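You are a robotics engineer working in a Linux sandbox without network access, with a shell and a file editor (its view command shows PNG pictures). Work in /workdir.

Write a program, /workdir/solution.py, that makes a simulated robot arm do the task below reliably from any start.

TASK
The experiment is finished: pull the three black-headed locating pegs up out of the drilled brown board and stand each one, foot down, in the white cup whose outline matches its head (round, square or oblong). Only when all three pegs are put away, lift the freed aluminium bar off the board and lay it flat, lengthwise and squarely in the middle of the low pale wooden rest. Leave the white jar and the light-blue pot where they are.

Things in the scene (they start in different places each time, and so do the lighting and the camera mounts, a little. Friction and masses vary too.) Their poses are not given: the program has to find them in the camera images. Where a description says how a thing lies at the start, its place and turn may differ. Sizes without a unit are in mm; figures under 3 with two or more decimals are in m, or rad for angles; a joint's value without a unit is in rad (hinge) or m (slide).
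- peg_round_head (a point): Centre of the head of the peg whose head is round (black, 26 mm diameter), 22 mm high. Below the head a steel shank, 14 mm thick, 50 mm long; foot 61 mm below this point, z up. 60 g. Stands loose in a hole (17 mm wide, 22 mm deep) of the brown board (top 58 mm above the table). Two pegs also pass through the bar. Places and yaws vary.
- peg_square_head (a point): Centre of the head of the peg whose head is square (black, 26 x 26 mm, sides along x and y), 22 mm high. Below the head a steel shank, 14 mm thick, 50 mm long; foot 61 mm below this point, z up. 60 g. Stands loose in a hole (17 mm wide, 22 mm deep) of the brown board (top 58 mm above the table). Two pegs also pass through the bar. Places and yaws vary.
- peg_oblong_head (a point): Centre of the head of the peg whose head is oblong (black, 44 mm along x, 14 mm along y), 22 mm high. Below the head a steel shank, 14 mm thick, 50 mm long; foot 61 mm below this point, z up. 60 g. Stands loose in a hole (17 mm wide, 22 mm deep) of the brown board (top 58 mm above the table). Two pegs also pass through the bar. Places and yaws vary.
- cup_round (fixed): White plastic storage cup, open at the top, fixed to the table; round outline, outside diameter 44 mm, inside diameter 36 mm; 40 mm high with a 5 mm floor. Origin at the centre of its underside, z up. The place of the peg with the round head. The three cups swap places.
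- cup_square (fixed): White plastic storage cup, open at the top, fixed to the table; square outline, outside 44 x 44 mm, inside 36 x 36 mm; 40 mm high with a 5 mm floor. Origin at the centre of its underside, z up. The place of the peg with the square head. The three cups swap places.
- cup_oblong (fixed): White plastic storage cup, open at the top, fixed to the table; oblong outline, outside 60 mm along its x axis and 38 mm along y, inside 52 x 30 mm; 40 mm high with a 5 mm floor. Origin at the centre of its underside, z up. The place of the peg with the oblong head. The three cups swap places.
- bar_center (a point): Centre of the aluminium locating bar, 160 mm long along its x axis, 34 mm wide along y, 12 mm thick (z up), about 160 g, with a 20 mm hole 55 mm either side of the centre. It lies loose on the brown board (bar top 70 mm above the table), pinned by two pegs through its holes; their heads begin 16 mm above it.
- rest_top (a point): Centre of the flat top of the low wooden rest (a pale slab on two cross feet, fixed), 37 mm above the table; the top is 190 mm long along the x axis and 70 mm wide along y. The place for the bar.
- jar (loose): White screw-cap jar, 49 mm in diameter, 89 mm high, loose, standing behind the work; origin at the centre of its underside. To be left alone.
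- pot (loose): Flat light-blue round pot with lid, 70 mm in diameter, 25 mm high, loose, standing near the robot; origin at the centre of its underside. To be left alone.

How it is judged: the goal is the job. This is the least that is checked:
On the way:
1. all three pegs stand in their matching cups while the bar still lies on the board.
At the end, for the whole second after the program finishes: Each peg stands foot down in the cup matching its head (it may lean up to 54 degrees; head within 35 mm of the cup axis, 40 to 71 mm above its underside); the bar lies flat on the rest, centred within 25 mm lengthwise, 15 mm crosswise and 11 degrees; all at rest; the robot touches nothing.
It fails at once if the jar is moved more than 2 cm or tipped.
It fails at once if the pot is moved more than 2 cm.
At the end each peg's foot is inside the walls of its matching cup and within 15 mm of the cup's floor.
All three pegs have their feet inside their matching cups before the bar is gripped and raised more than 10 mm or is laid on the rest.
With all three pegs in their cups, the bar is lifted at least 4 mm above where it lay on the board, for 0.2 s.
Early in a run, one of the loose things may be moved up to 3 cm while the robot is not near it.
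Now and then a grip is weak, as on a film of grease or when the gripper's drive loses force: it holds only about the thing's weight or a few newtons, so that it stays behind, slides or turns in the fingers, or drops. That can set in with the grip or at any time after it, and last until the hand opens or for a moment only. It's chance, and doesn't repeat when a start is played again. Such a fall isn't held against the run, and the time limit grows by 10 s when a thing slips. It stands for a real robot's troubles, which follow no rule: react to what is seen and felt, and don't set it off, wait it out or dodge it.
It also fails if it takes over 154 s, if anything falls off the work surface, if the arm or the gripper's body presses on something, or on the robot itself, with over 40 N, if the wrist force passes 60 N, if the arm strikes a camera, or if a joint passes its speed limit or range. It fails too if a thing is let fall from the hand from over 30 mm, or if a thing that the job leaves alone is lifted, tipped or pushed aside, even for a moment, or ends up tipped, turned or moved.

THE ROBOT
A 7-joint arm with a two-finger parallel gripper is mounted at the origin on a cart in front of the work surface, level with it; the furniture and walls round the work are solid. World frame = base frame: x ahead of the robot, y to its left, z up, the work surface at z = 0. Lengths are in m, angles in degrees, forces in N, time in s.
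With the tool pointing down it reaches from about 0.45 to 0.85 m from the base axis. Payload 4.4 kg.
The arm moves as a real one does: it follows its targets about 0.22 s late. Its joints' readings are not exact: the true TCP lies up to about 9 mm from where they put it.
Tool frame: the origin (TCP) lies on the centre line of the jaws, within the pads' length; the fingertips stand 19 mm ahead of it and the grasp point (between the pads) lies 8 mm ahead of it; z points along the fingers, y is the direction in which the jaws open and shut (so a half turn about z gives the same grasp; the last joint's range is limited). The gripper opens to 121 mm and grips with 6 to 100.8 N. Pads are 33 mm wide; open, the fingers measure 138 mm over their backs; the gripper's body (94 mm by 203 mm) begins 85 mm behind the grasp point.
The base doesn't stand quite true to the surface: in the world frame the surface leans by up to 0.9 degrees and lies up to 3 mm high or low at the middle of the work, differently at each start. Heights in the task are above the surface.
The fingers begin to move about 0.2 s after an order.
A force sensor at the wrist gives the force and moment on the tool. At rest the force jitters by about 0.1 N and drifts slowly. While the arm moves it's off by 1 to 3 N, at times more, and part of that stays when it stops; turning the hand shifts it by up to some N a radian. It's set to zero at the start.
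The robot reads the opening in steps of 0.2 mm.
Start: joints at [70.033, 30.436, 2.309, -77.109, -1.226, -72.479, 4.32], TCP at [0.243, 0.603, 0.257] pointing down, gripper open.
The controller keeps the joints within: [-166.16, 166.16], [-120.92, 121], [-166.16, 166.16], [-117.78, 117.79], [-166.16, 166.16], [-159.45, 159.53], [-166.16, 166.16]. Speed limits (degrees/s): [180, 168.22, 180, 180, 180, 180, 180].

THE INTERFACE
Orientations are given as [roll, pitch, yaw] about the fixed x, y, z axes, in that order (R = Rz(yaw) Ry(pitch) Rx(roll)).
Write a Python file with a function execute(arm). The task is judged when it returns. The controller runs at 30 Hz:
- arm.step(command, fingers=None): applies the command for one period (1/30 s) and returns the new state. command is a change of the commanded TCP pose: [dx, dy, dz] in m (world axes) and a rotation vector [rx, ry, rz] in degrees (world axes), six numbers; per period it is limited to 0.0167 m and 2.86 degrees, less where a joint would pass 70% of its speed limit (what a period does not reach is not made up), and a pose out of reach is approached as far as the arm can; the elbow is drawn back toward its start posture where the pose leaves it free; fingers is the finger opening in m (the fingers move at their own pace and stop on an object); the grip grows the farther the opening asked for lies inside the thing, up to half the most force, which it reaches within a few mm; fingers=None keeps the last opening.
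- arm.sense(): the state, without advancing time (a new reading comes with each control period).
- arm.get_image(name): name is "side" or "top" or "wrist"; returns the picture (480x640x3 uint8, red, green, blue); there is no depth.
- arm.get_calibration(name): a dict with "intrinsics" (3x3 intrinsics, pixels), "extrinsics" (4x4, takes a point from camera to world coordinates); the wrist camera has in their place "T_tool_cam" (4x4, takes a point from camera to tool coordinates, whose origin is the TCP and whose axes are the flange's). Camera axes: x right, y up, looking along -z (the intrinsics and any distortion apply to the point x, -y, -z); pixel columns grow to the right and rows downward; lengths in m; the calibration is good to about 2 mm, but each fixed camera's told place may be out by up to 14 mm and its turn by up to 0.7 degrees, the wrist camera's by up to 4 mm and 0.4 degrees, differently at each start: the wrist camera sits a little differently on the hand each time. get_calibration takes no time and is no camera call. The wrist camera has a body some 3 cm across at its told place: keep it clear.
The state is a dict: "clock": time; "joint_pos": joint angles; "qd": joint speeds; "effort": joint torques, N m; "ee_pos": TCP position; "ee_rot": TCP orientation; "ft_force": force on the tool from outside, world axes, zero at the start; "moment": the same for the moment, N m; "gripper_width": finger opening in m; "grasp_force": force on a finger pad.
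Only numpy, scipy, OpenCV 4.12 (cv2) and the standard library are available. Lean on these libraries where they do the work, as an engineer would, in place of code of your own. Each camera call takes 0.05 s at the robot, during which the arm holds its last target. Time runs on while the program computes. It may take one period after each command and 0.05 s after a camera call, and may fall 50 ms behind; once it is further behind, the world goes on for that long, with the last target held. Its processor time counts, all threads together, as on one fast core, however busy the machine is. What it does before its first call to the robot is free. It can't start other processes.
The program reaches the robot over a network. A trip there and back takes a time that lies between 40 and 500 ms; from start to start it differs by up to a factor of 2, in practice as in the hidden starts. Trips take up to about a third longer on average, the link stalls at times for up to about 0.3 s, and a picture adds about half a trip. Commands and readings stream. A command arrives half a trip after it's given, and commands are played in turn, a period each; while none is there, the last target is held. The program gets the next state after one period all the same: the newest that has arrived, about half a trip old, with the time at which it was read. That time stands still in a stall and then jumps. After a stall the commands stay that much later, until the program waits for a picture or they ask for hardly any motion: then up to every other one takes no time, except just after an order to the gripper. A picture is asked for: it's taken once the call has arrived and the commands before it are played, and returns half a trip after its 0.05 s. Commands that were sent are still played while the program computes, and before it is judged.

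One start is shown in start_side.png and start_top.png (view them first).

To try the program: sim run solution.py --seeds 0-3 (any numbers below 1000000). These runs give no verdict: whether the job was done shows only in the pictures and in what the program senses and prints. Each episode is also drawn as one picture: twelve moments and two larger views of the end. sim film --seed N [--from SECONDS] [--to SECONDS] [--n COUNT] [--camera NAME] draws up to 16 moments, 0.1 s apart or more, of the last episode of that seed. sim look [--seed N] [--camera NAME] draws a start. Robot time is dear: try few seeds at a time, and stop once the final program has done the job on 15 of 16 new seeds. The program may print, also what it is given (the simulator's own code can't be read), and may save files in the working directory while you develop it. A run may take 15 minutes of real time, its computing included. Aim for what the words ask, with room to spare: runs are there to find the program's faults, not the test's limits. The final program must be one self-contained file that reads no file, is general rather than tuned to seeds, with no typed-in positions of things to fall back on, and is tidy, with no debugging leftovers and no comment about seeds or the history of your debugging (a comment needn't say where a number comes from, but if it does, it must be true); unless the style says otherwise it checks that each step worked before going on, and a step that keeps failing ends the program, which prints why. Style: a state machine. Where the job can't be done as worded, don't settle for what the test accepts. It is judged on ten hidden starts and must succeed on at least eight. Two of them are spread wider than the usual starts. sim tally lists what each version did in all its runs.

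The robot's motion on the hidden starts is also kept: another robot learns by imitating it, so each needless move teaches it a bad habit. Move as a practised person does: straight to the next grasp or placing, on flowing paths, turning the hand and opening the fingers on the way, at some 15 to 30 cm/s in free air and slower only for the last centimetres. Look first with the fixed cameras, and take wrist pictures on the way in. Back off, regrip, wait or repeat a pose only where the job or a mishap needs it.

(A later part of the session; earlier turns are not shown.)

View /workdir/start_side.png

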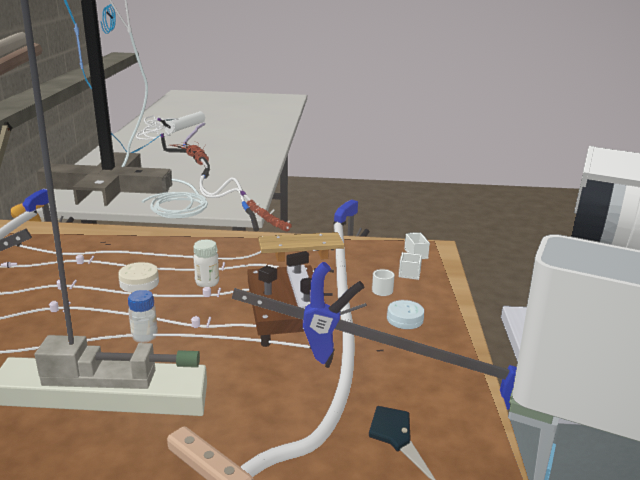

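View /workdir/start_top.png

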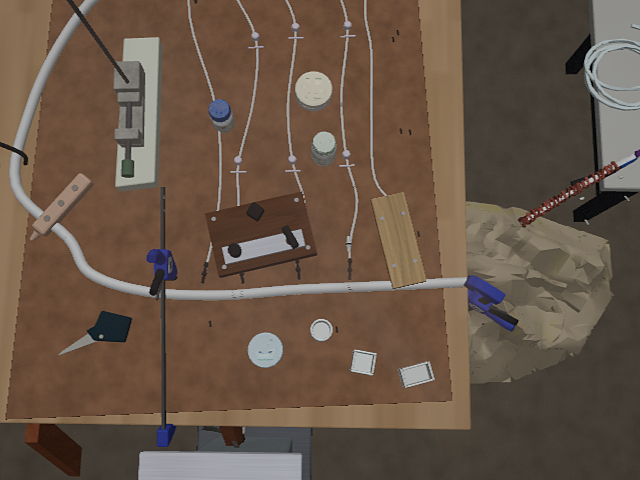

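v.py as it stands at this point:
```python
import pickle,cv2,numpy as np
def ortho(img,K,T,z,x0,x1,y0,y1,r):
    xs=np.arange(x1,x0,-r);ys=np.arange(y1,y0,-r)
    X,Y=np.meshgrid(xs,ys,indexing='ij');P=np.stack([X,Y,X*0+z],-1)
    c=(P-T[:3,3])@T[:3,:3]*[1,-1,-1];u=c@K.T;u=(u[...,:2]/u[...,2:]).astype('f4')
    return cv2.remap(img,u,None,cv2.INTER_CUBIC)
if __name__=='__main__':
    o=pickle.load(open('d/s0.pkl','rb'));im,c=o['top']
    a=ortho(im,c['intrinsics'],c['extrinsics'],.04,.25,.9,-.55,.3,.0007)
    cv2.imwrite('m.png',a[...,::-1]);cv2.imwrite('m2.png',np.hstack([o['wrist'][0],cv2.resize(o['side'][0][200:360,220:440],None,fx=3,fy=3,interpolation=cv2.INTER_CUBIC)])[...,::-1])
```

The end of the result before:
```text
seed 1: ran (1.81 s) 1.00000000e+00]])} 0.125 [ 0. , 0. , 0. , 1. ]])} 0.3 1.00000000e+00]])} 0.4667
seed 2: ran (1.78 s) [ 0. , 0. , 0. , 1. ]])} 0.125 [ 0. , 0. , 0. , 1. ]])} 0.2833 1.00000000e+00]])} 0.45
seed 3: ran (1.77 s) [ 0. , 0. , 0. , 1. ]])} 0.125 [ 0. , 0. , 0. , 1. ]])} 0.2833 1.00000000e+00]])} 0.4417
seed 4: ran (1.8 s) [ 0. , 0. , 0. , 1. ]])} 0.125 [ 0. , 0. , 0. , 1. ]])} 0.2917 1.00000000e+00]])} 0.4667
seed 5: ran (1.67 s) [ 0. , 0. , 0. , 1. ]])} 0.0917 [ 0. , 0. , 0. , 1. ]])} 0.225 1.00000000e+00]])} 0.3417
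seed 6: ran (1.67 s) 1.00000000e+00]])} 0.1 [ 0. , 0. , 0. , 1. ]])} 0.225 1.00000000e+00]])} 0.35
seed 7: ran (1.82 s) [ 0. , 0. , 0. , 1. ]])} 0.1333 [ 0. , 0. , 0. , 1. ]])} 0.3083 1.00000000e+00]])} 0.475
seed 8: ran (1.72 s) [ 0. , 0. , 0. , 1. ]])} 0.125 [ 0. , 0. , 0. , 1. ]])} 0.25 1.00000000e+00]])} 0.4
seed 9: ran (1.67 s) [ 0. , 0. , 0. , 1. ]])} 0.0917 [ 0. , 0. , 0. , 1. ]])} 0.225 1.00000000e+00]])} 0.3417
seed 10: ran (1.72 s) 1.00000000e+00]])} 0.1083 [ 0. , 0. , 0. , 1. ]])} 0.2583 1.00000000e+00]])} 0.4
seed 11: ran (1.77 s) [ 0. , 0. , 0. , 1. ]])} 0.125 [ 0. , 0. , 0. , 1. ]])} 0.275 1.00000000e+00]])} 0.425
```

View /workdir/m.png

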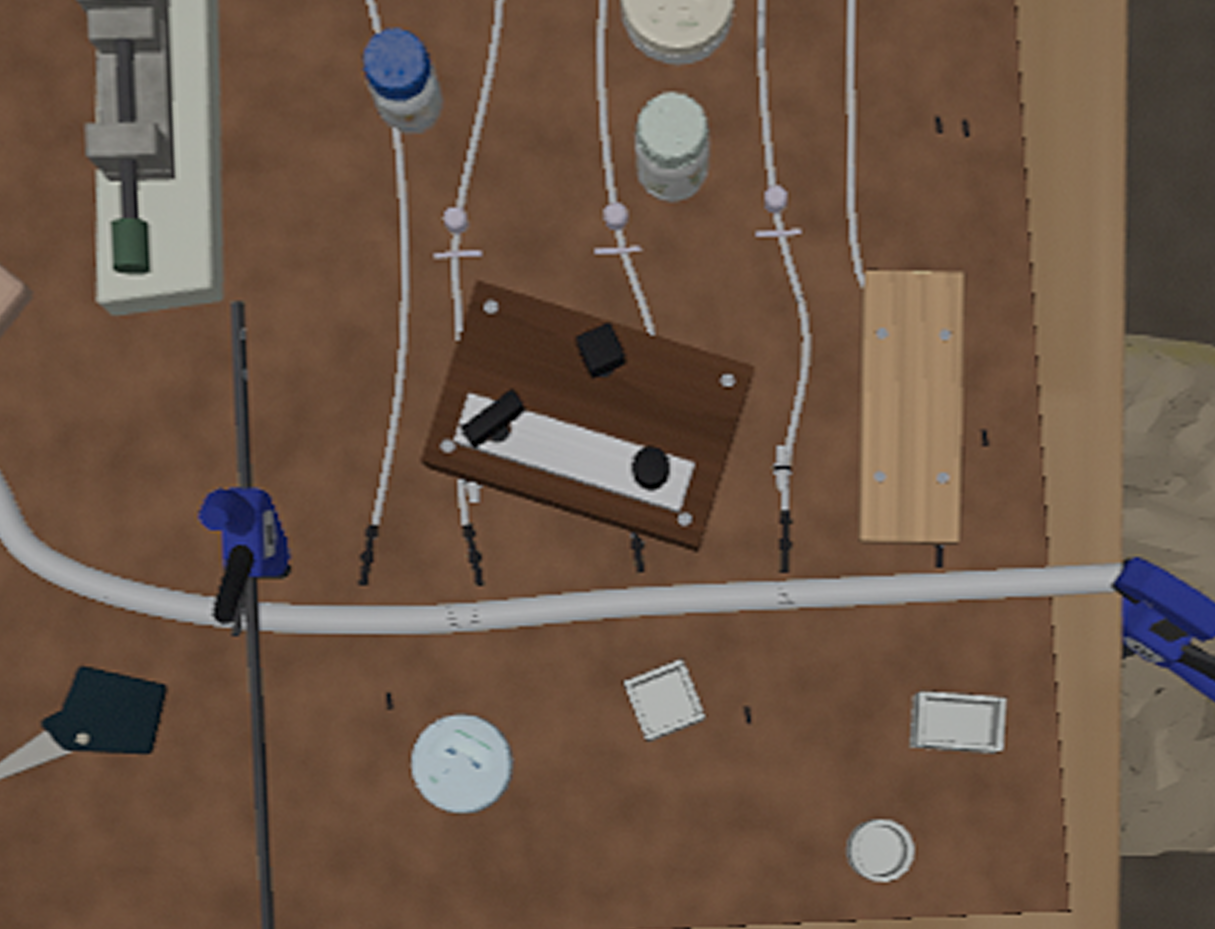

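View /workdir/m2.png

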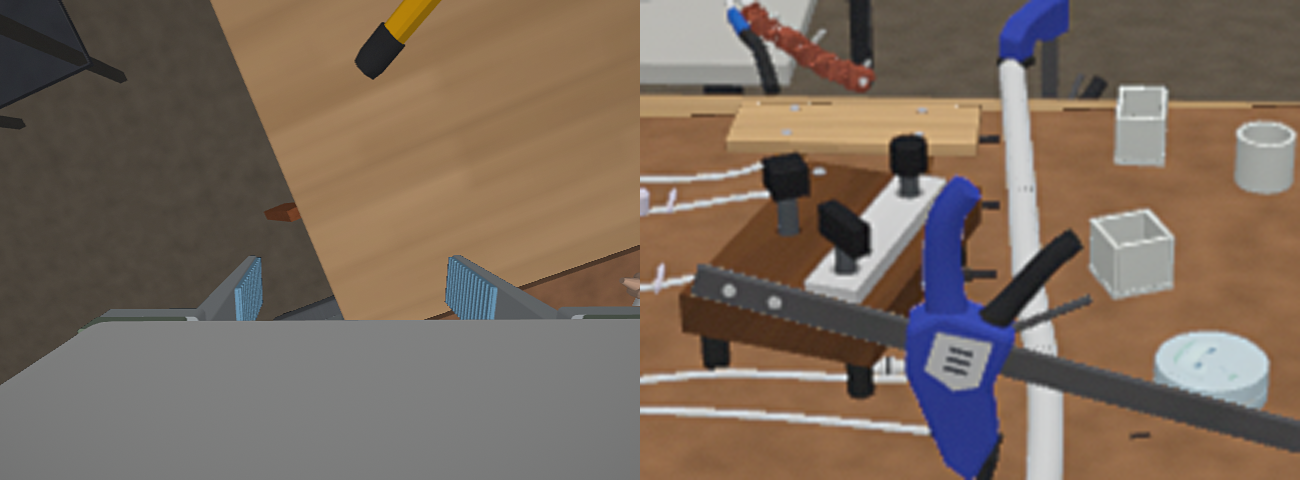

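```bash
cd /workdir; cat > survey.py <<'E'
import numpy as np, pickle
from scipy.spatial.transform import Rotation as R
def execute(arm):
    s=arm.sense(); st={'p':s['ee_pos'].copy(),'R':R.from_euler('xyz',s['ee_rot'],degrees=True)}
    log=[];pics=[]
    def step(c,f=None):
        s=arm.step(c,f);log.append((s,st['p'].copy()));return s
    def go(p,yaw,f=None,pitch=0,v=.2,snap=None):
        R1=R.from_euler('xyz',[180,pitch,yaw],degrees=True);d=np.array(p)-st['p'];rv=(R1*st['R'].inv()).as_rotvec(degrees=True)
        n=int(30*max(np.linalg.norm(d)/v,np.linalg.norm(rv)/45,.4));u=np.linspace(0,1,n+1);u=3*u*u-2*u**3
        for i,k in enumerate(np.diff(u)):
            st['p']+=d*k;step(np.r_[d*k,rv*k],f)
            if snap and i==n//2: pic(snap)
        st['R']=R1
    def wait(n,f=None):
        for _ in range(n):s=step(np.zeros(6),f)
        print(st['p'].round(4),(s['ee_pos']-st['p']).round(4),s['ee_rot'].round(2),s['joint_pos'].round(1),s['ft_force'].round(1),s['gripper_width'])
    def pic(t,cam='wrist'):
        a=arm.sense();im=arm.get_image(cam);pics.append((t,im,a,arm.sense(),len(log)))
    pic('start')
    go([.5,.25,.3],30);go([.57,-.11,.27],0,.06);wait(20);pic('board_hi')
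    go([.57,-.2,.22],0,snap='mv');go([.57,-.05,.22],0,snap='mv');pic('mv');wait(20);pic('b2')
    go([.6,-.05,.17],-50);wait(20);pic('b3')
    go([.565,-.155,.17],20);wait(20);pic('b4');pic('top','top');pic('side','side')
    go([.41,-.165,.17],-20,.026);wait(20);pic('c1');pic('top','top')
    go([.37,-.15,.10],-20);wait(20);pic('c1b')
    s=arm.sense();st['p']=s['ee_pos'].copy();st['R']=R.from_euler('xyz',s['ee_rot'],degrees=True)
    go([.305,-.317,.17],-45,.014);wait(20);pic('c2')
    go([.395,-.37,.17],-80,0.0,pitch=20);wait(20);pic('c3')
    go([.615,-.34,.17],0,.034);wait(20);pic('r');pic('top','top')
    pickle.dump((log,pics),open('d/survey.pkl','wb'))
E
sim run survey.py --seeds 0; python3 -c "
import pickle,cv2,numpy as np
l,p=pickle.load(open('d/survey.pkl','rb'))
a=[x[1] for x in p if x[0] not in('mv','start','side')];print(len(a))
cv2.imwrite('m.png',np.vstack([np.hstack(a[i:i+3]) for i in range(0,12,3)])[...,::-1])"
```

View /workdir/m.png

```text
seed 0: ran (22.46 s)
  peaks (forces smoothed over 0.04 s; joint_speed as a share of its limit): {'wrist_N': 2.23, 'joint_speed': 0.47}
  printed:
    [ 0.57 -0.11  0.27] [0.0005 0.001  0.0005] [-1.7999e+02 -4.0000e-02  7.0000e-02] [  1.2  25.7 -12.4 -84.7   5.7 -70.2 -12. ] [ 0.3 -0.8 -0.1] 0.06006
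    [ 0.57 -0.05  0.22] [0.0002 0.0002 0.0003] [ 1.7999e+02 -4.0000e-02  0.0000e+00] [  3.3  25.8  -6.5 -91.5   3.2 -62.8  -4. ] [ 0.4 -0.5 -0.4] 0.06006
    [ 0.6  -0.05  0.17] [0.0005 0.0004 0.0005] [-1.7998e+02 -6.0000e-02 -4.9960e+01] [  6.4  32.7 -11.6 -89.    7.3 -59.   42.8] [ 0.2 -1.3  0.2] 0.06006
    [ 0.565 -0.155  0.17 ] [-0.0002  0.0002  0.0004] [ 1.7998e+02 -4.0000e-02  1.9960e+01] [-14.7  27.7   4.4 -95.5  -2.5 -56.9 -29.4] [ 0.2 -0.1 -0.3] 0.06006
    [ 0.41  -0.165  0.17 ] [0.0005 0.0003 0.0001] [ 1.7999e+02 -2.0000e-02 -1.9950e+01] [  -8.4   17.6  -10.5 -113.4    4.2  -49.3   -1.2] [ 0.1 -0.6 -0.1] 0.026026
    [ 0.37 -0.15  0.1 ] [0.0016 0.0001 0.0026] [-1.7989e+02 -6.0000e-02 -2.0020e+01] [   9.8   29.1  -35.5 -117.6   25.8  -40.9  -22.1] [ 0.6 -1.  -0.1] 0.026026
    [ 0.305 -0.317  0.17 ] [ 0.0001  0.0009 -0.0005] [ 1.7996e+02  9.0000e-02 -4.4880e+01] [ -10.1   28.8  -42.7 -107.4   24.1  -53.2  -19.2] [ 0.5 -1.2 -0.1] 0.014014
    [ 0.395 -0.37   0.17 ] [0.0001 0.0004 0.0002] [-179.99   20.02  -79.87] [-32.7  41.7 -24.4 -79.6  24.8 -81.5  17.8] [-0.1 -1.4 -0.7] 0.000546
    [ 0.615 -0.34   0.17 ] [-0.0004  0.     -0.0003] [1.7995e+02 5.0000e-02 0.0000e+00] [-27.7  39.3   3.5 -74.4  -2.5 -66.3 -24.1] [ 0.6 -0.4 -0. ] 0.034034
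seed 0 drawn, picture: /workdir/pics/film_13_0.png
1 run
12
```

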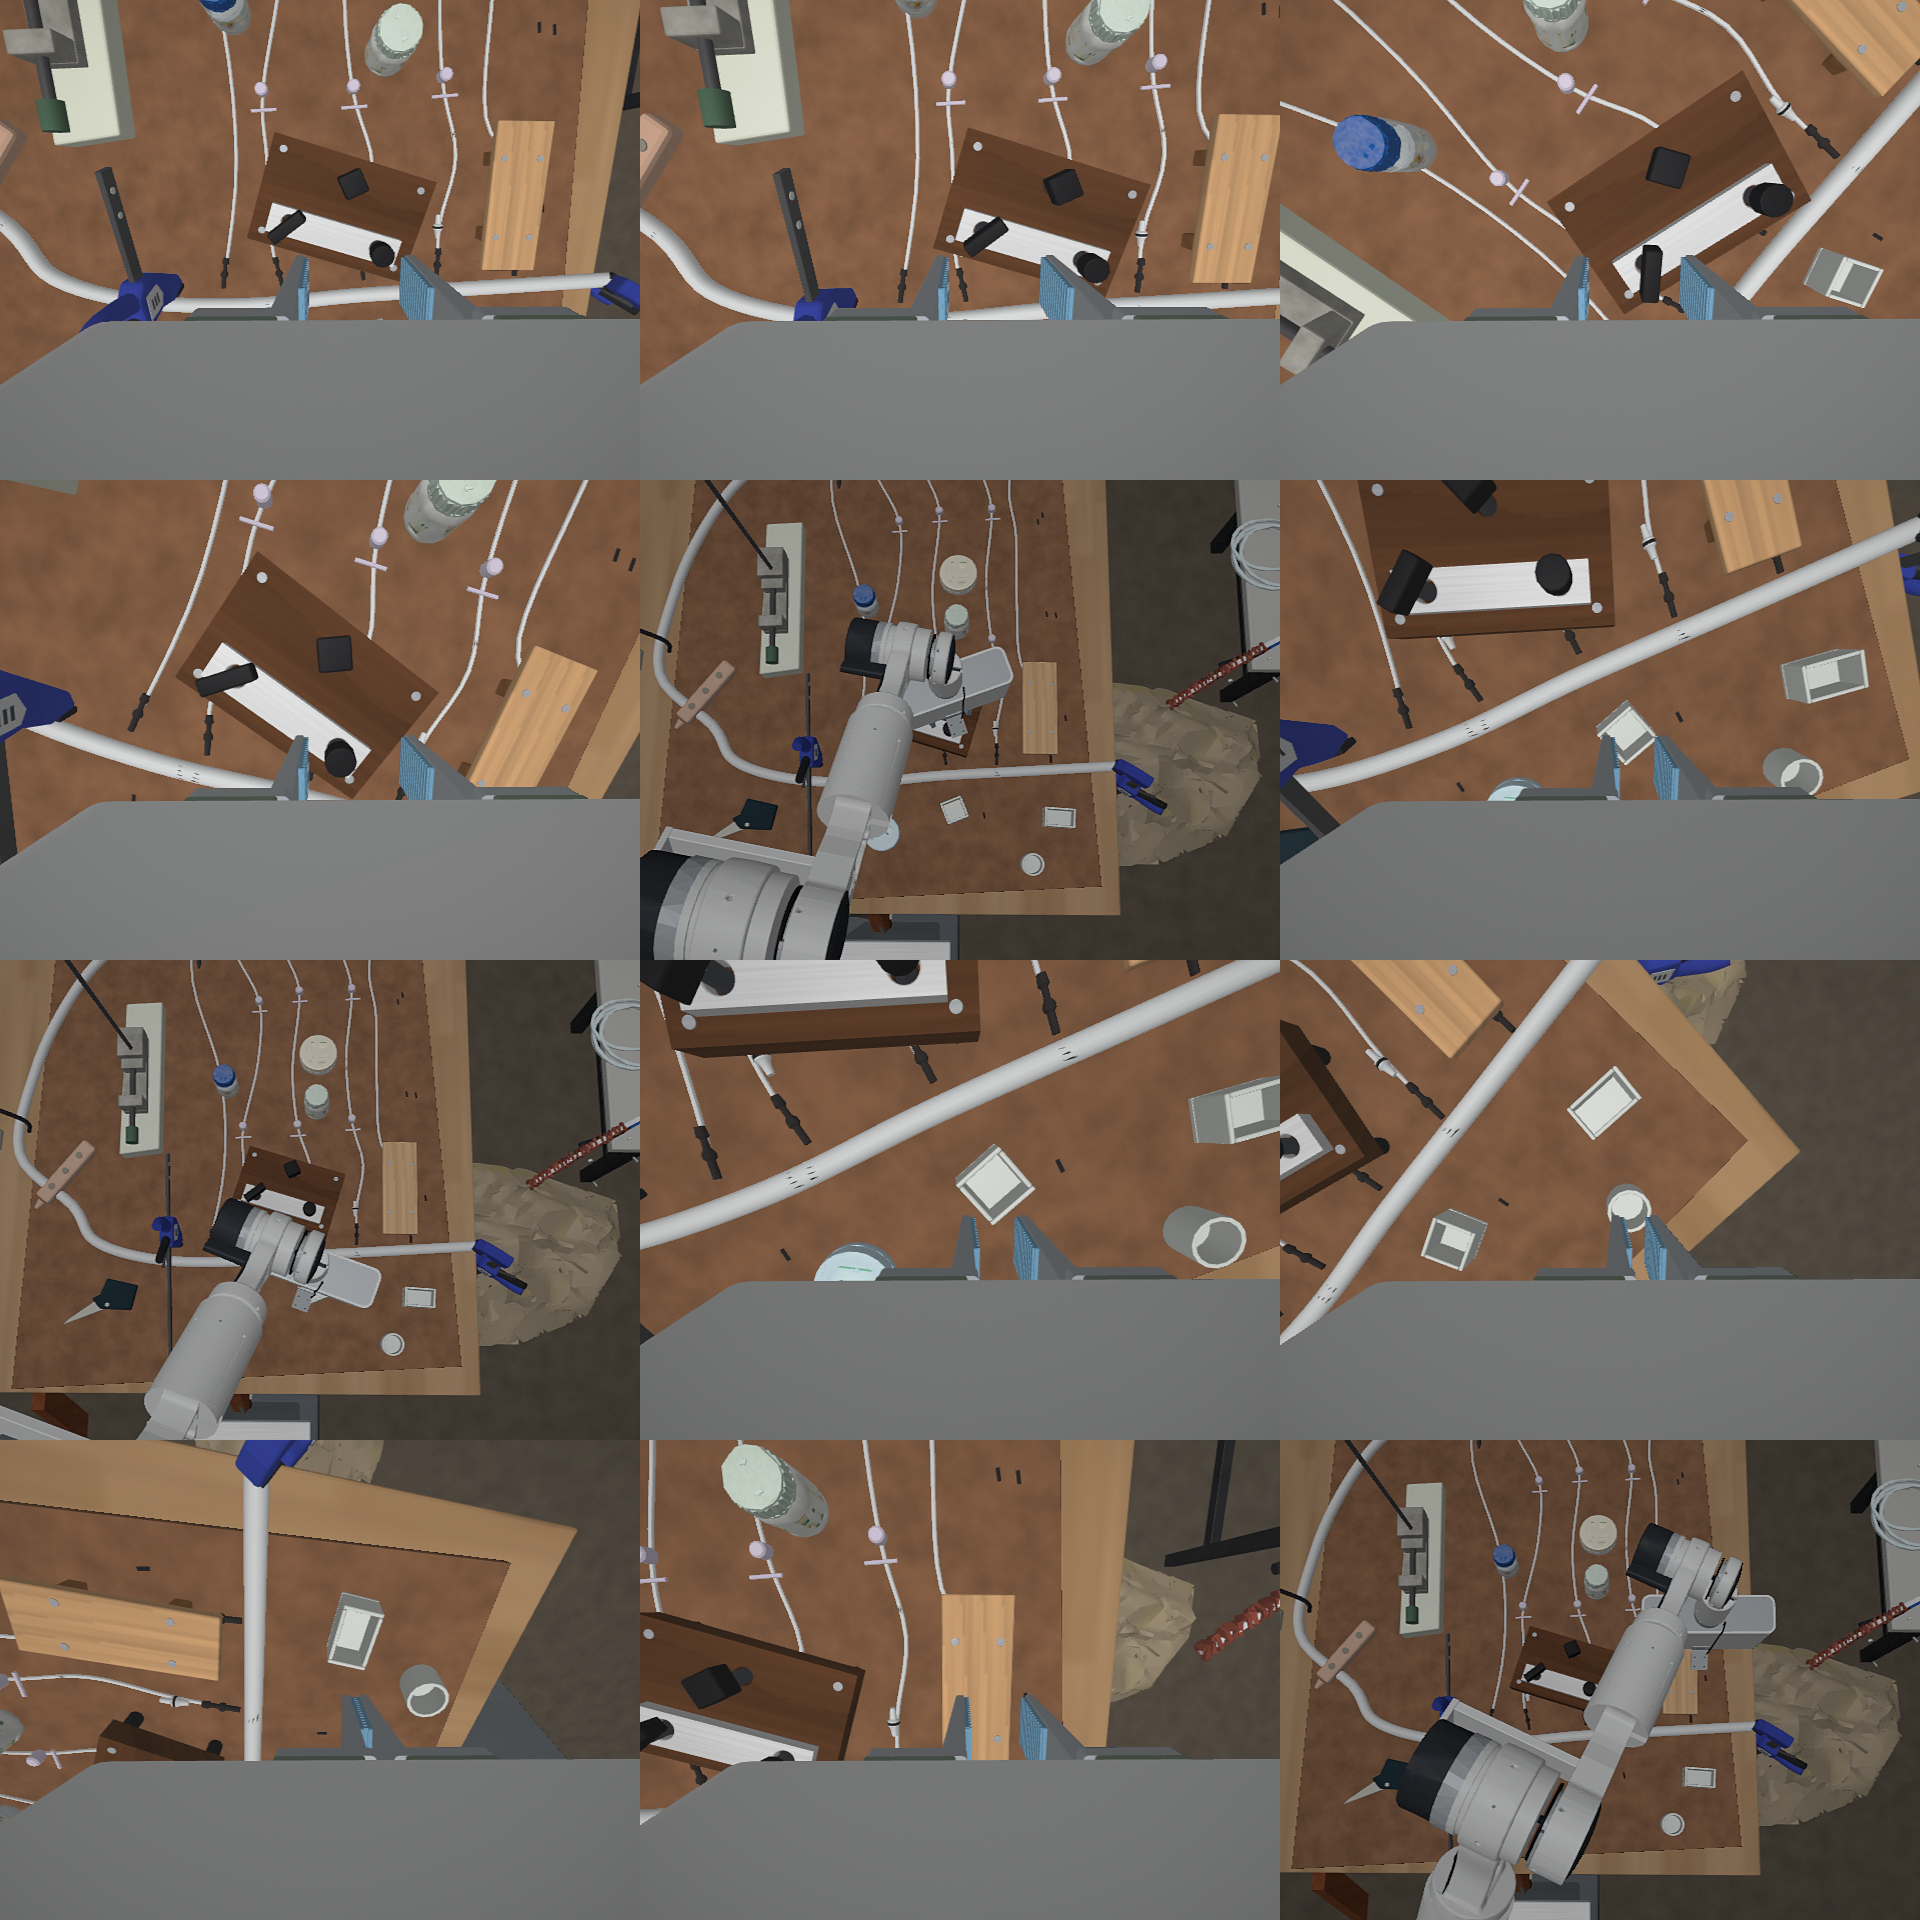

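```bash
cd /workdir; cat > kin.py <<'E'
import pickle,numpy as np,itertools,cv2
from scipy.spatial.transform import Rotation as R
np.set_printoptions(suppress=True,precision=4,linewidth=160)
l,p=pickle.load(open('d/survey.pkl','rb'))
Q=np.radians([s['joint_pos'] for s,_ in l]);P=np.array([s['ee_pos'] for s,_ in l]);E=R.from_euler('xyz',[s['ee_rot'] for s,_ in l],degrees=True)
best=[]
for sg in itertools.product([1,-1],repeat=7):
    r=R.identity(len(Q));Rs=[]
    for j in range(7):
        r=r*R.from_euler('zy'[j%2],sg[j]*Q[:,j:j+1]);Rs.append(r)
    d=r.inv()*E;best.append(((d*d.mean().inv()).magnitude().mean(),sg,d.mean().as_matrix(),Rs))
best.sort(key=lambda x:x[0]);print([b[:2] for b in best[:3]]);
for b in best[:2]:
  print(b[2]);A=np.concatenate([np.tile(np.eye(3),(len(Q),1,1))]+[r.as_matrix() for r in b[3]],2).reshape(-1,24)
  x=np.linalg.lstsq(A,P.ravel(),rcond=1e-6)[0];print(x.reshape(-1,3),np.abs(A@x-P.ravel()).max())
for s,c in l[0:130:5]:print(round(s['clock'],3),c,s['ee_pos'],s['ft_force'].round(1),s['joint_pos'].round(0))
for t,im,a,b,i in p:print(t,a['clock'],b['clock'],[l[k][0]['clock'] for k in range(i,min(i+4,len(l)))])
z=[cv2.resize(p[i][1][245:330,180:540],None,fx=4,fy=4,interpolation=cv2.INTER_NEAREST) for i in (0,1,-2)]
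cv2.imwrite('m.png',np.vstack(z)[...,::-1])
E
python3 kin.py
```

View /workdir/m.png

View /workdir/pics/film_13_0.png

```text
[(np.float64(6.417467612375839e-16), (1, 1, 1, -1, 1, -1, 1)), (np.float64(0.1249103000486732), (1, -1, 1, 1, 1, 1, 1)), (np.float64(0.28468483420560237), (1, 1, 1, -1, -1, -1, 1))]
[[-1. -0.  0.]
 [ 0. -1.  0.]
 [ 0.  0.  1.]]
[[ 0.      0.      0.1435]
 [-0.      0.0413  0.1435]
 [-0.      0.0413  0.2605]
 [-0.     -0.0352  0.2605]
 [ 0.     -0.0352  0.2   ]
 [-0.     -0.0252  0.2   ]
 [-0.     -0.0252  0.1784]
 [-0.     -0.      0.1784]] 1.1102230246251565e-15
[[-0.9975  0.0003  0.071 ]
 [ 0.0003 -1.      0.0079]
 [ 0.071   0.0079  0.9974]]
[[ 0.0034 -0.006   0.0471]
 [ 1.0381  0.0034  0.0471]
 [-0.9788  0.0034 -0.1601]
 [ 0.4391  0.1027 -0.1601]
 [ 0.3064  0.1027  0.0618]
 [-0.0137 -0.1206  0.0618]
 [-0.1454 -0.1206 -0.2203]
 [ 0.0264  0.0037 -0.2203]] 0.046293638740938
0.133 [0.2428 0.6024 0.2572] [0.2426 0.6027 0.2572] [-0.2 -0.2  0.1] [ 70.  30.   2. -77.  -1. -72.   4.]
0.267 [0.2488 0.5942 0.2582] [0.2426 0.6027 0.2572] [-0.  -0.1 -0.1] [ 70.  30.   2. -77.  -1. -72.   4.]
0.467 [0.2622 0.5758 0.2605] [0.2442 0.5999 0.2578] [-0.8  0.5 -0.5] [ 70.  30.   2. -77.  -1. -72.   4.]
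0.642 [0.2817 0.5491 0.2637] [0.2526 0.5888 0.259 ] [-0.9  1.6  0.2] [ 69.  30.   2. -78.  -1. -72.   4.]
0.8 [0.3058 0.516  0.2677] [0.2671 0.5698 0.2616] [-1.   0.9 -0.6] [ 68.  28.   1. -80.  -0. -72.   4.]
0.975 [0.3332 0.4785 0.2723] [0.2889 0.5407 0.2654] [-1.4  0.2 -0.5] [ 66.  27.  -1. -82.   0. -71.   4.]
1.142 [0.3624 0.4385 0.2771] [0.3139 0.5071 0.2695] [ 0.1  1.  -0. ] [ 64.  25.  -2. -84.   1. -71.   3.]
1.308 [0.392 0.398 0.282] [0.3416 0.4695 0.2741] [-1.8  0.8 -0.8] [ 61.  24.  -4. -86.   2. -70.   3.]
1.467 [0.4206 0.3587 0.2868] [0.3693 0.4318 0.2788] [ 0.1  0.1 -0.4] [ 57.  23.  -6. -87.   2. -70.   2.]
1.642 [0.4469 0.3228 0.2912] [0.4003 0.3902 0.2839] [1.  0.1 1.7] [ 54.  22.  -8. -88.   3. -70.   1.]
1.808 [0.4693 0.292  0.2949] [0.4278 0.3515 0.2882] [ 0.   0.4 -0.9] [ 50.  21.  -9. -88.   3. -71.  -1.]
1.967 [0.4866 0.2684 0.2978] [0.4512 0.318  0.2918] [ 1.5 -1.1 -0.5] [ 46.  21. -10. -88.   4. -71.  -2.]
2.142 [0.4972 0.2538 0.2995] [0.4732 0.2871 0.2962] [0.  0.3 0.1] [ 43.  21. -11. -87.   4. -72.  -2.]
2.308 [0.5001 0.2496 0.3   ] [0.4885 0.2659 0.2986] [ 0.9 -0.1  0.7] [ 40.  22. -11. -86.   4. -72.  -3.]
2.475 [0.5023 0.2381 0.299 ] [0.497  0.2539 0.2997] [ 0.6 -0.7 -0.4] [ 39.  22. -11. -86.   4. -73.  -3.]
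2.642 [0.5073 0.2126 0.2969] [0.5002 0.248  0.2995] [ 0.8  0.8 -0.2] [ 38.  22. -10. -86.   4. -73.  -3.]
2.808 [0.5143 0.1763 0.2939] [0.5034 0.2324 0.2983] [ 0.3  0.8 -0.5] [ 36.  22. -10. -86.   4. -72.  -4.]
2.975 [0.5228 0.1326 0.2902] [0.5096 0.2034 0.2964] [ 0.6  0.3 -0. ] [ 34.  21. -11. -87.   4. -72.  -4.]
3.142 [0.5321 0.0847 0.2862] [0.5173 0.1654 0.2934] [0.3 0.2 0.1] [ 30.  21. -12. -88.   4. -71.  -5.]
3.308 [0.5416 0.0358 0.2822] [0.5261 0.1214 0.2903] [ 1.5 -1.2 -0.4] [ 26.  21. -13. -89.   5. -71.  -7.]
3.475 [ 0.5507 -0.0108  0.2783] [0.5353 0.0737 0.2866] [ 0.9 -0.  -0.6] [ 22.  21. -14. -89.   5. -70.  -8.]
3.642 [ 0.5587 -0.0519  0.2748] [0.5438 0.0258 0.2821] [-0.4 -0.6 -1.8] [ 17.  22. -15. -89.   6. -70. -10.]
3.808 [ 0.565  -0.0842  0.2721] [ 0.5523 -0.0192  0.2783] [ 1.2 -1.1 -0.8] [ 13.  23. -15. -88.   6. -70. -11.]
3.975 [ 0.5689 -0.1046  0.2705] [ 0.56   -0.0584  0.275 ] [ 0.7 -1.1 -0.3] [  8.  24. -15. -87.   7. -70. -12.]
4.142 [ 0.57 -0.11  0.27] [ 0.5649 -0.0891  0.2725] [ 0.5 -2.5 -0.6] [  5.  25. -15. -85.   7. -70. -13.]
4.3 [ 0.57 -0.11  0.27] [ 0.5682 -0.1037  0.2709] [ 1.  -1.3 -0.3] [  3.  26. -15. -85.   7. -70. -13.]
start 0.0 0.1083 [0.1333, 0.175, 0.2083, 0.2417]
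board_hi 4.775 4.9417 [4.975, 5.0083, 5.0417, 5.075]
mv 5.2083 5.35 [5.375, 5.4167, 5.45, 5.4833]
mv 5.9833 6.1167 [6.15, 6.1833, 6.2167, 6.25]
mv 6.45 6.575 [6.6167, 6.6417, 6.6833, 6.7083]
b2 7.25 7.3833 [7.4167, 7.45, 7.4833, 7.5167]
b3 9.1417 9.2917 [9.325, 9.3583, 9.3833, 9.425]
b4 11.4917 11.6667 [11.9667, 12.0, 12.0333, 12.0667]
top 11.6667 11.8 [11.9667, 12.0, 12.0333, 12.0667]
side 11.8 11.9333 [11.9667, 12.0, 12.0333, 12.0667]
c1 13.4667 13.6 [13.7667, 13.8, 13.8333, 13.8667]
top 13.6 13.7333 [13.7667, 13.8, 13.8333, 13.8667]
c1b 14.8 14.9417 [14.975, 15.0083, 15.0333, 15.075]
c2 16.5417 16.7333 [16.7667, 16.8, 16.8333, 16.8667]
c3 18.2667 18.4 [18.4333, 18.4667, 18.5, 18.525]
r 20.8667 21.0083 []
top 21.0083 21.1333 []
```

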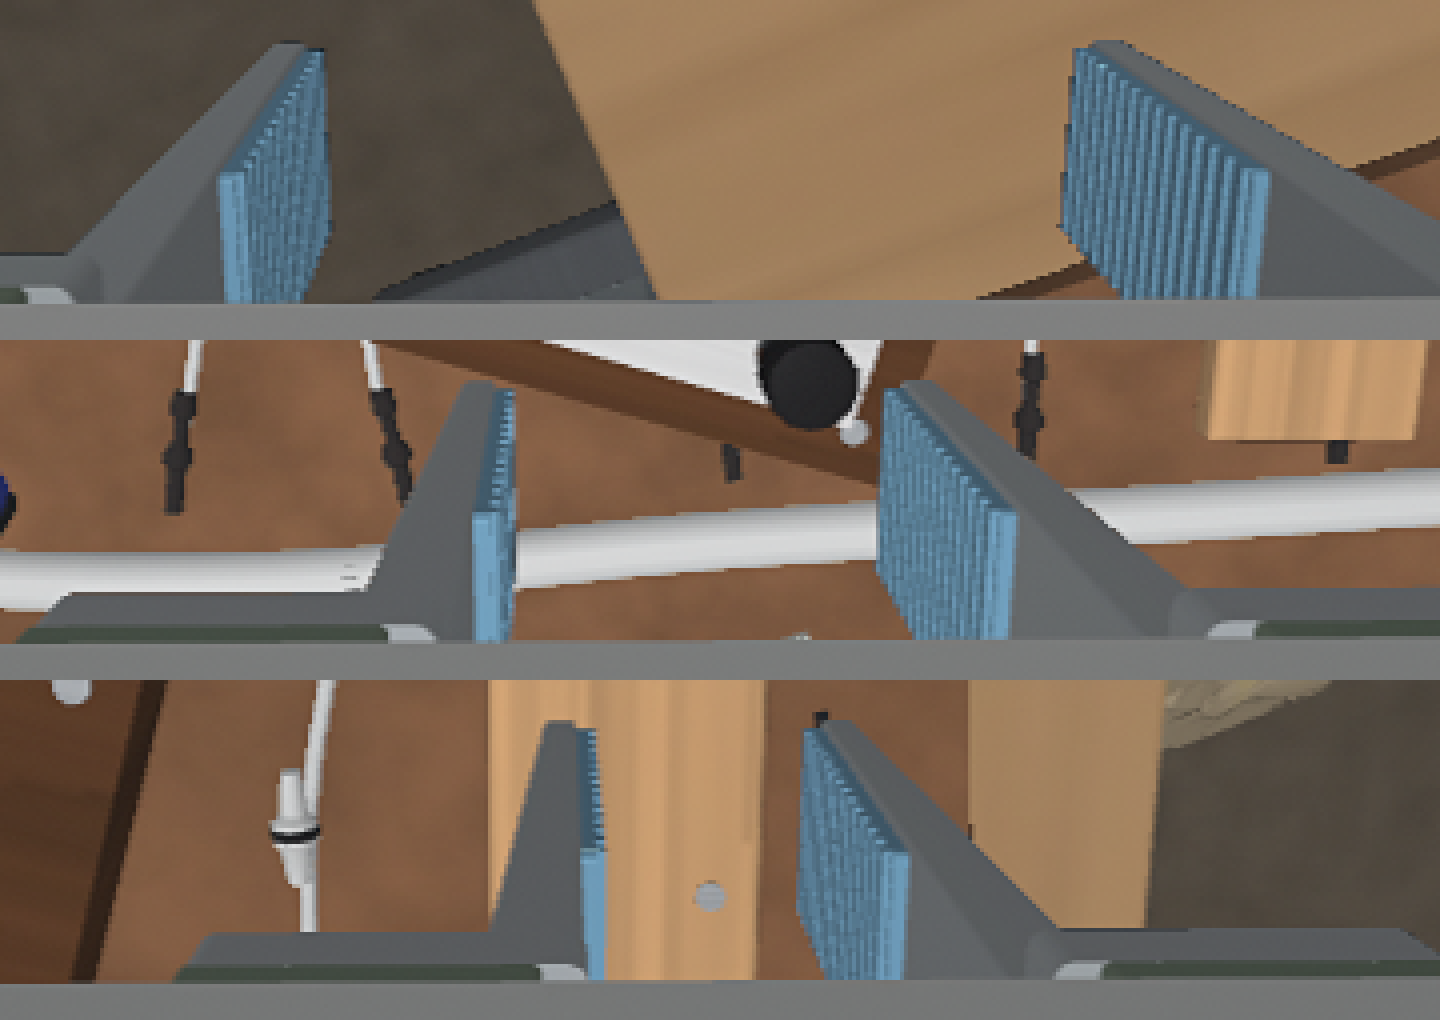

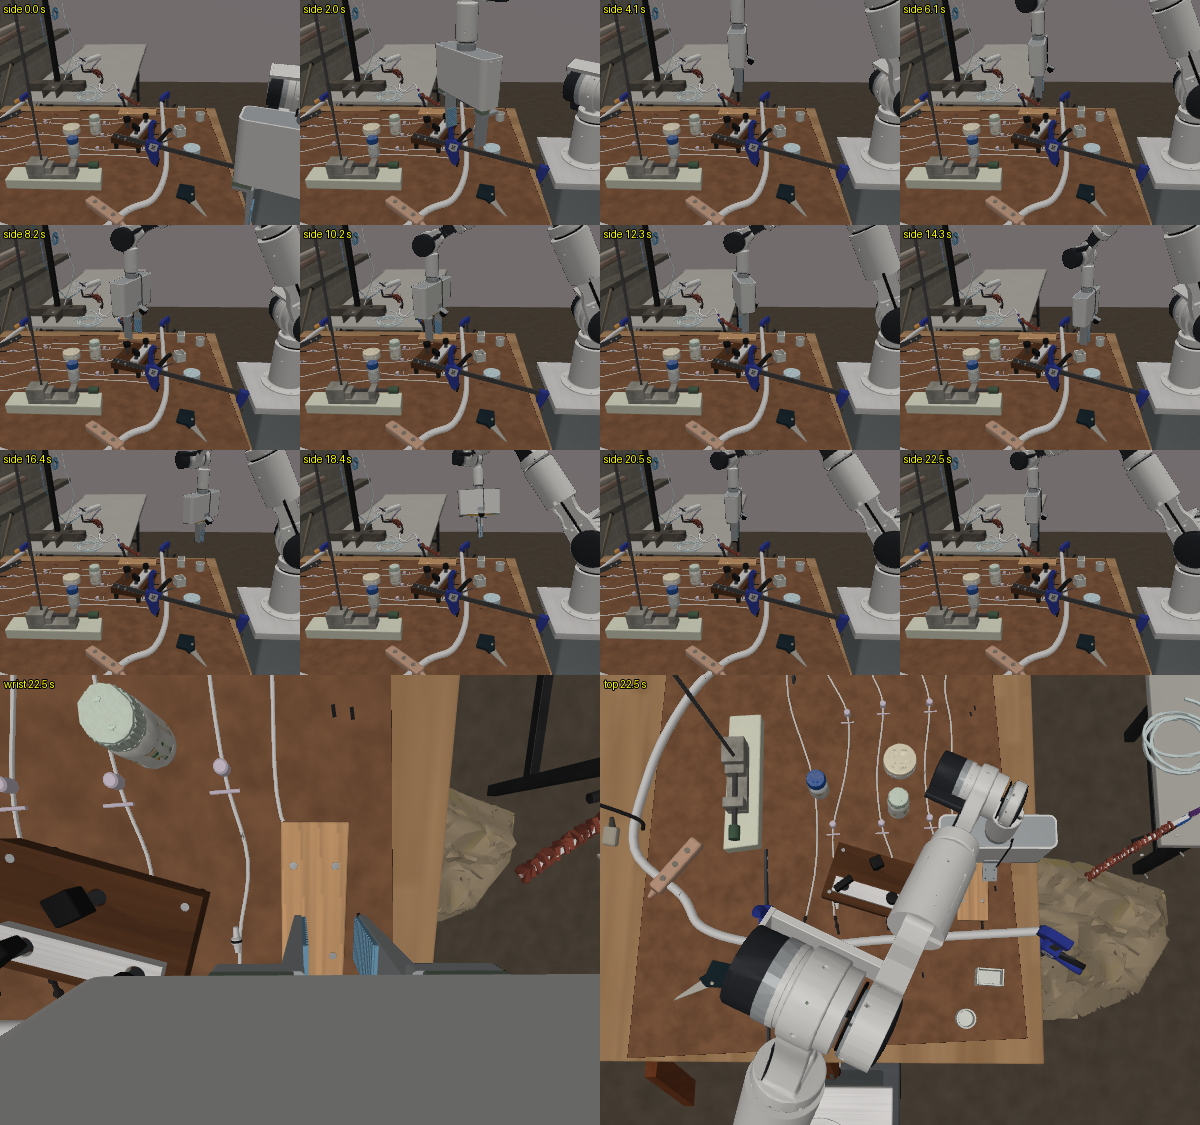

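```bash
cd /workdir; cat > c.py <<'E'
import pickle,numpy as np,cv2
from v import ortho
np.set_printoptions(suppress=True,precision=4,linewidth=160)
A=[];B=[]
for i in range(12):
    o=pickle.load(open(f'd/s{i}.pkl','rb'));c=o['wrist'][1];K=c['intrinsics']
    im,t=o['top'];print(K[0,0].round(1),K[:2,2],c['T_tool_cam'][:3,3],t['intrinsics'][0],o['s']['ee_pos'],list(c),cv2.cvtColor(o['wrist'][0],cv2.COLOR_RGB2HSV)[290,470])
    A.append(ortho(im,t['intrinsics'],t['extrinsics'],.04,.22,.85,-.52,.18,.0015))
cv2.imwrite('m.png',np.vstack([np.hstack(A[i:i+4]) for i in (0,4,8)])[...,::-1])
l,p=pickle.load(open('d/survey.pkl','rb'))
s=[x for x in p if x[0]=='side'][0];t=p[-1]
cv2.imwrite('m2.png',np.hstack([cv2.resize(s[1][60:320,220:420],None,fx=4,fy=4,interpolation=cv2.INTER_CUBIC),cv2.resize(t[1][60:320,320:520],None,fx=4,fy=4,interpolation=cv2.INTER_CUBIC)])[...,::-1])
E
python3 c.py
```

View /workdir/m.png

View /workdir/m2.png

```text
336.1 [321.8234 238.4697] [ 0.0711 -0.0195 -0.1918] [679.9406   0.     317.9316] [0.2426 0.6027 0.2572] ['intrinsics', 'T_tool_cam'] [101 103 144]
336.1 [321.8234 238.4697] [ 0.0711 -0.0195 -0.1918] [679.9406   0.     317.9316] [0.2426 0.6027 0.2572] ['intrinsics', 'T_tool_cam'] [100  78 174]
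336.1 [321.8234 238.4697] [ 0.0711 -0.0195 -0.1918] [679.9406   0.     317.9316] [0.2426 0.6027 0.2572] ['intrinsics', 'T_tool_cam'] [101  99 129]
336.1 [321.8234 238.4697] [ 0.0711 -0.0195 -0.1918] [679.9406   0.     317.9316] [0.2426 0.6027 0.2572] ['intrinsics', 'T_tool_cam'] [101  96 180]
336.1 [321.8234 238.4697] [ 0.0711 -0.0195 -0.1918] [679.9406   0.     317.9316] [0.2427 0.603  0.257 ] ['intrinsics', 'T_tool_cam'] [101  90 159]
336.1 [321.8234 238.4697] [ 0.0711 -0.0195 -0.1918] [679.9406   0.     317.9316] [0.2427 0.603  0.2575] ['intrinsics', 'T_tool_cam'] [101  91 143]
336.1 [321.8234 238.4697] [ 0.0711 -0.0195 -0.1918] [679.9406   0.     317.9316] [0.2426 0.6027 0.2568] ['intrinsics', 'T_tool_cam'] [103 103 174]
336.1 [321.8234 238.4697] [ 0.0711 -0.0195 -0.1918] [679.9406   0.     317.9316] [0.2426 0.6027 0.2568] ['intrinsics', 'T_tool_cam'] [101 100 173]
336.1 [321.8234 238.4697] [ 0.0711 -0.0195 -0.1918] [679.9406   0.     317.9316] [0.2427 0.603  0.2575] ['intrinsics', 'T_tool_cam'] [ 99  87 193]
336.1 [321.8234 238.4697] [ 0.0711 -0.0195 -0.1918] [679.9406   0.     317.9316] [0.2427 0.603  0.257 ] ['intrinsics', 'T_tool_cam'] [102  81 133]
336.1 [321.8234 238.4697] [ 0.0711 -0.0195 -0.1918] [679.9406   0.     317.9316] [0.2427 0.603  0.2575] ['intrinsics', 'T_tool_cam'] [100  90  94]
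336.1 [321.8234 238.4697] [ 0.0711 -0.0195 -0.1918] [679.9406   0.     317.9316] [0.2426 0.6027 0.2568] ['intrinsics', 'T_tool_cam'] [102  99 167]
```

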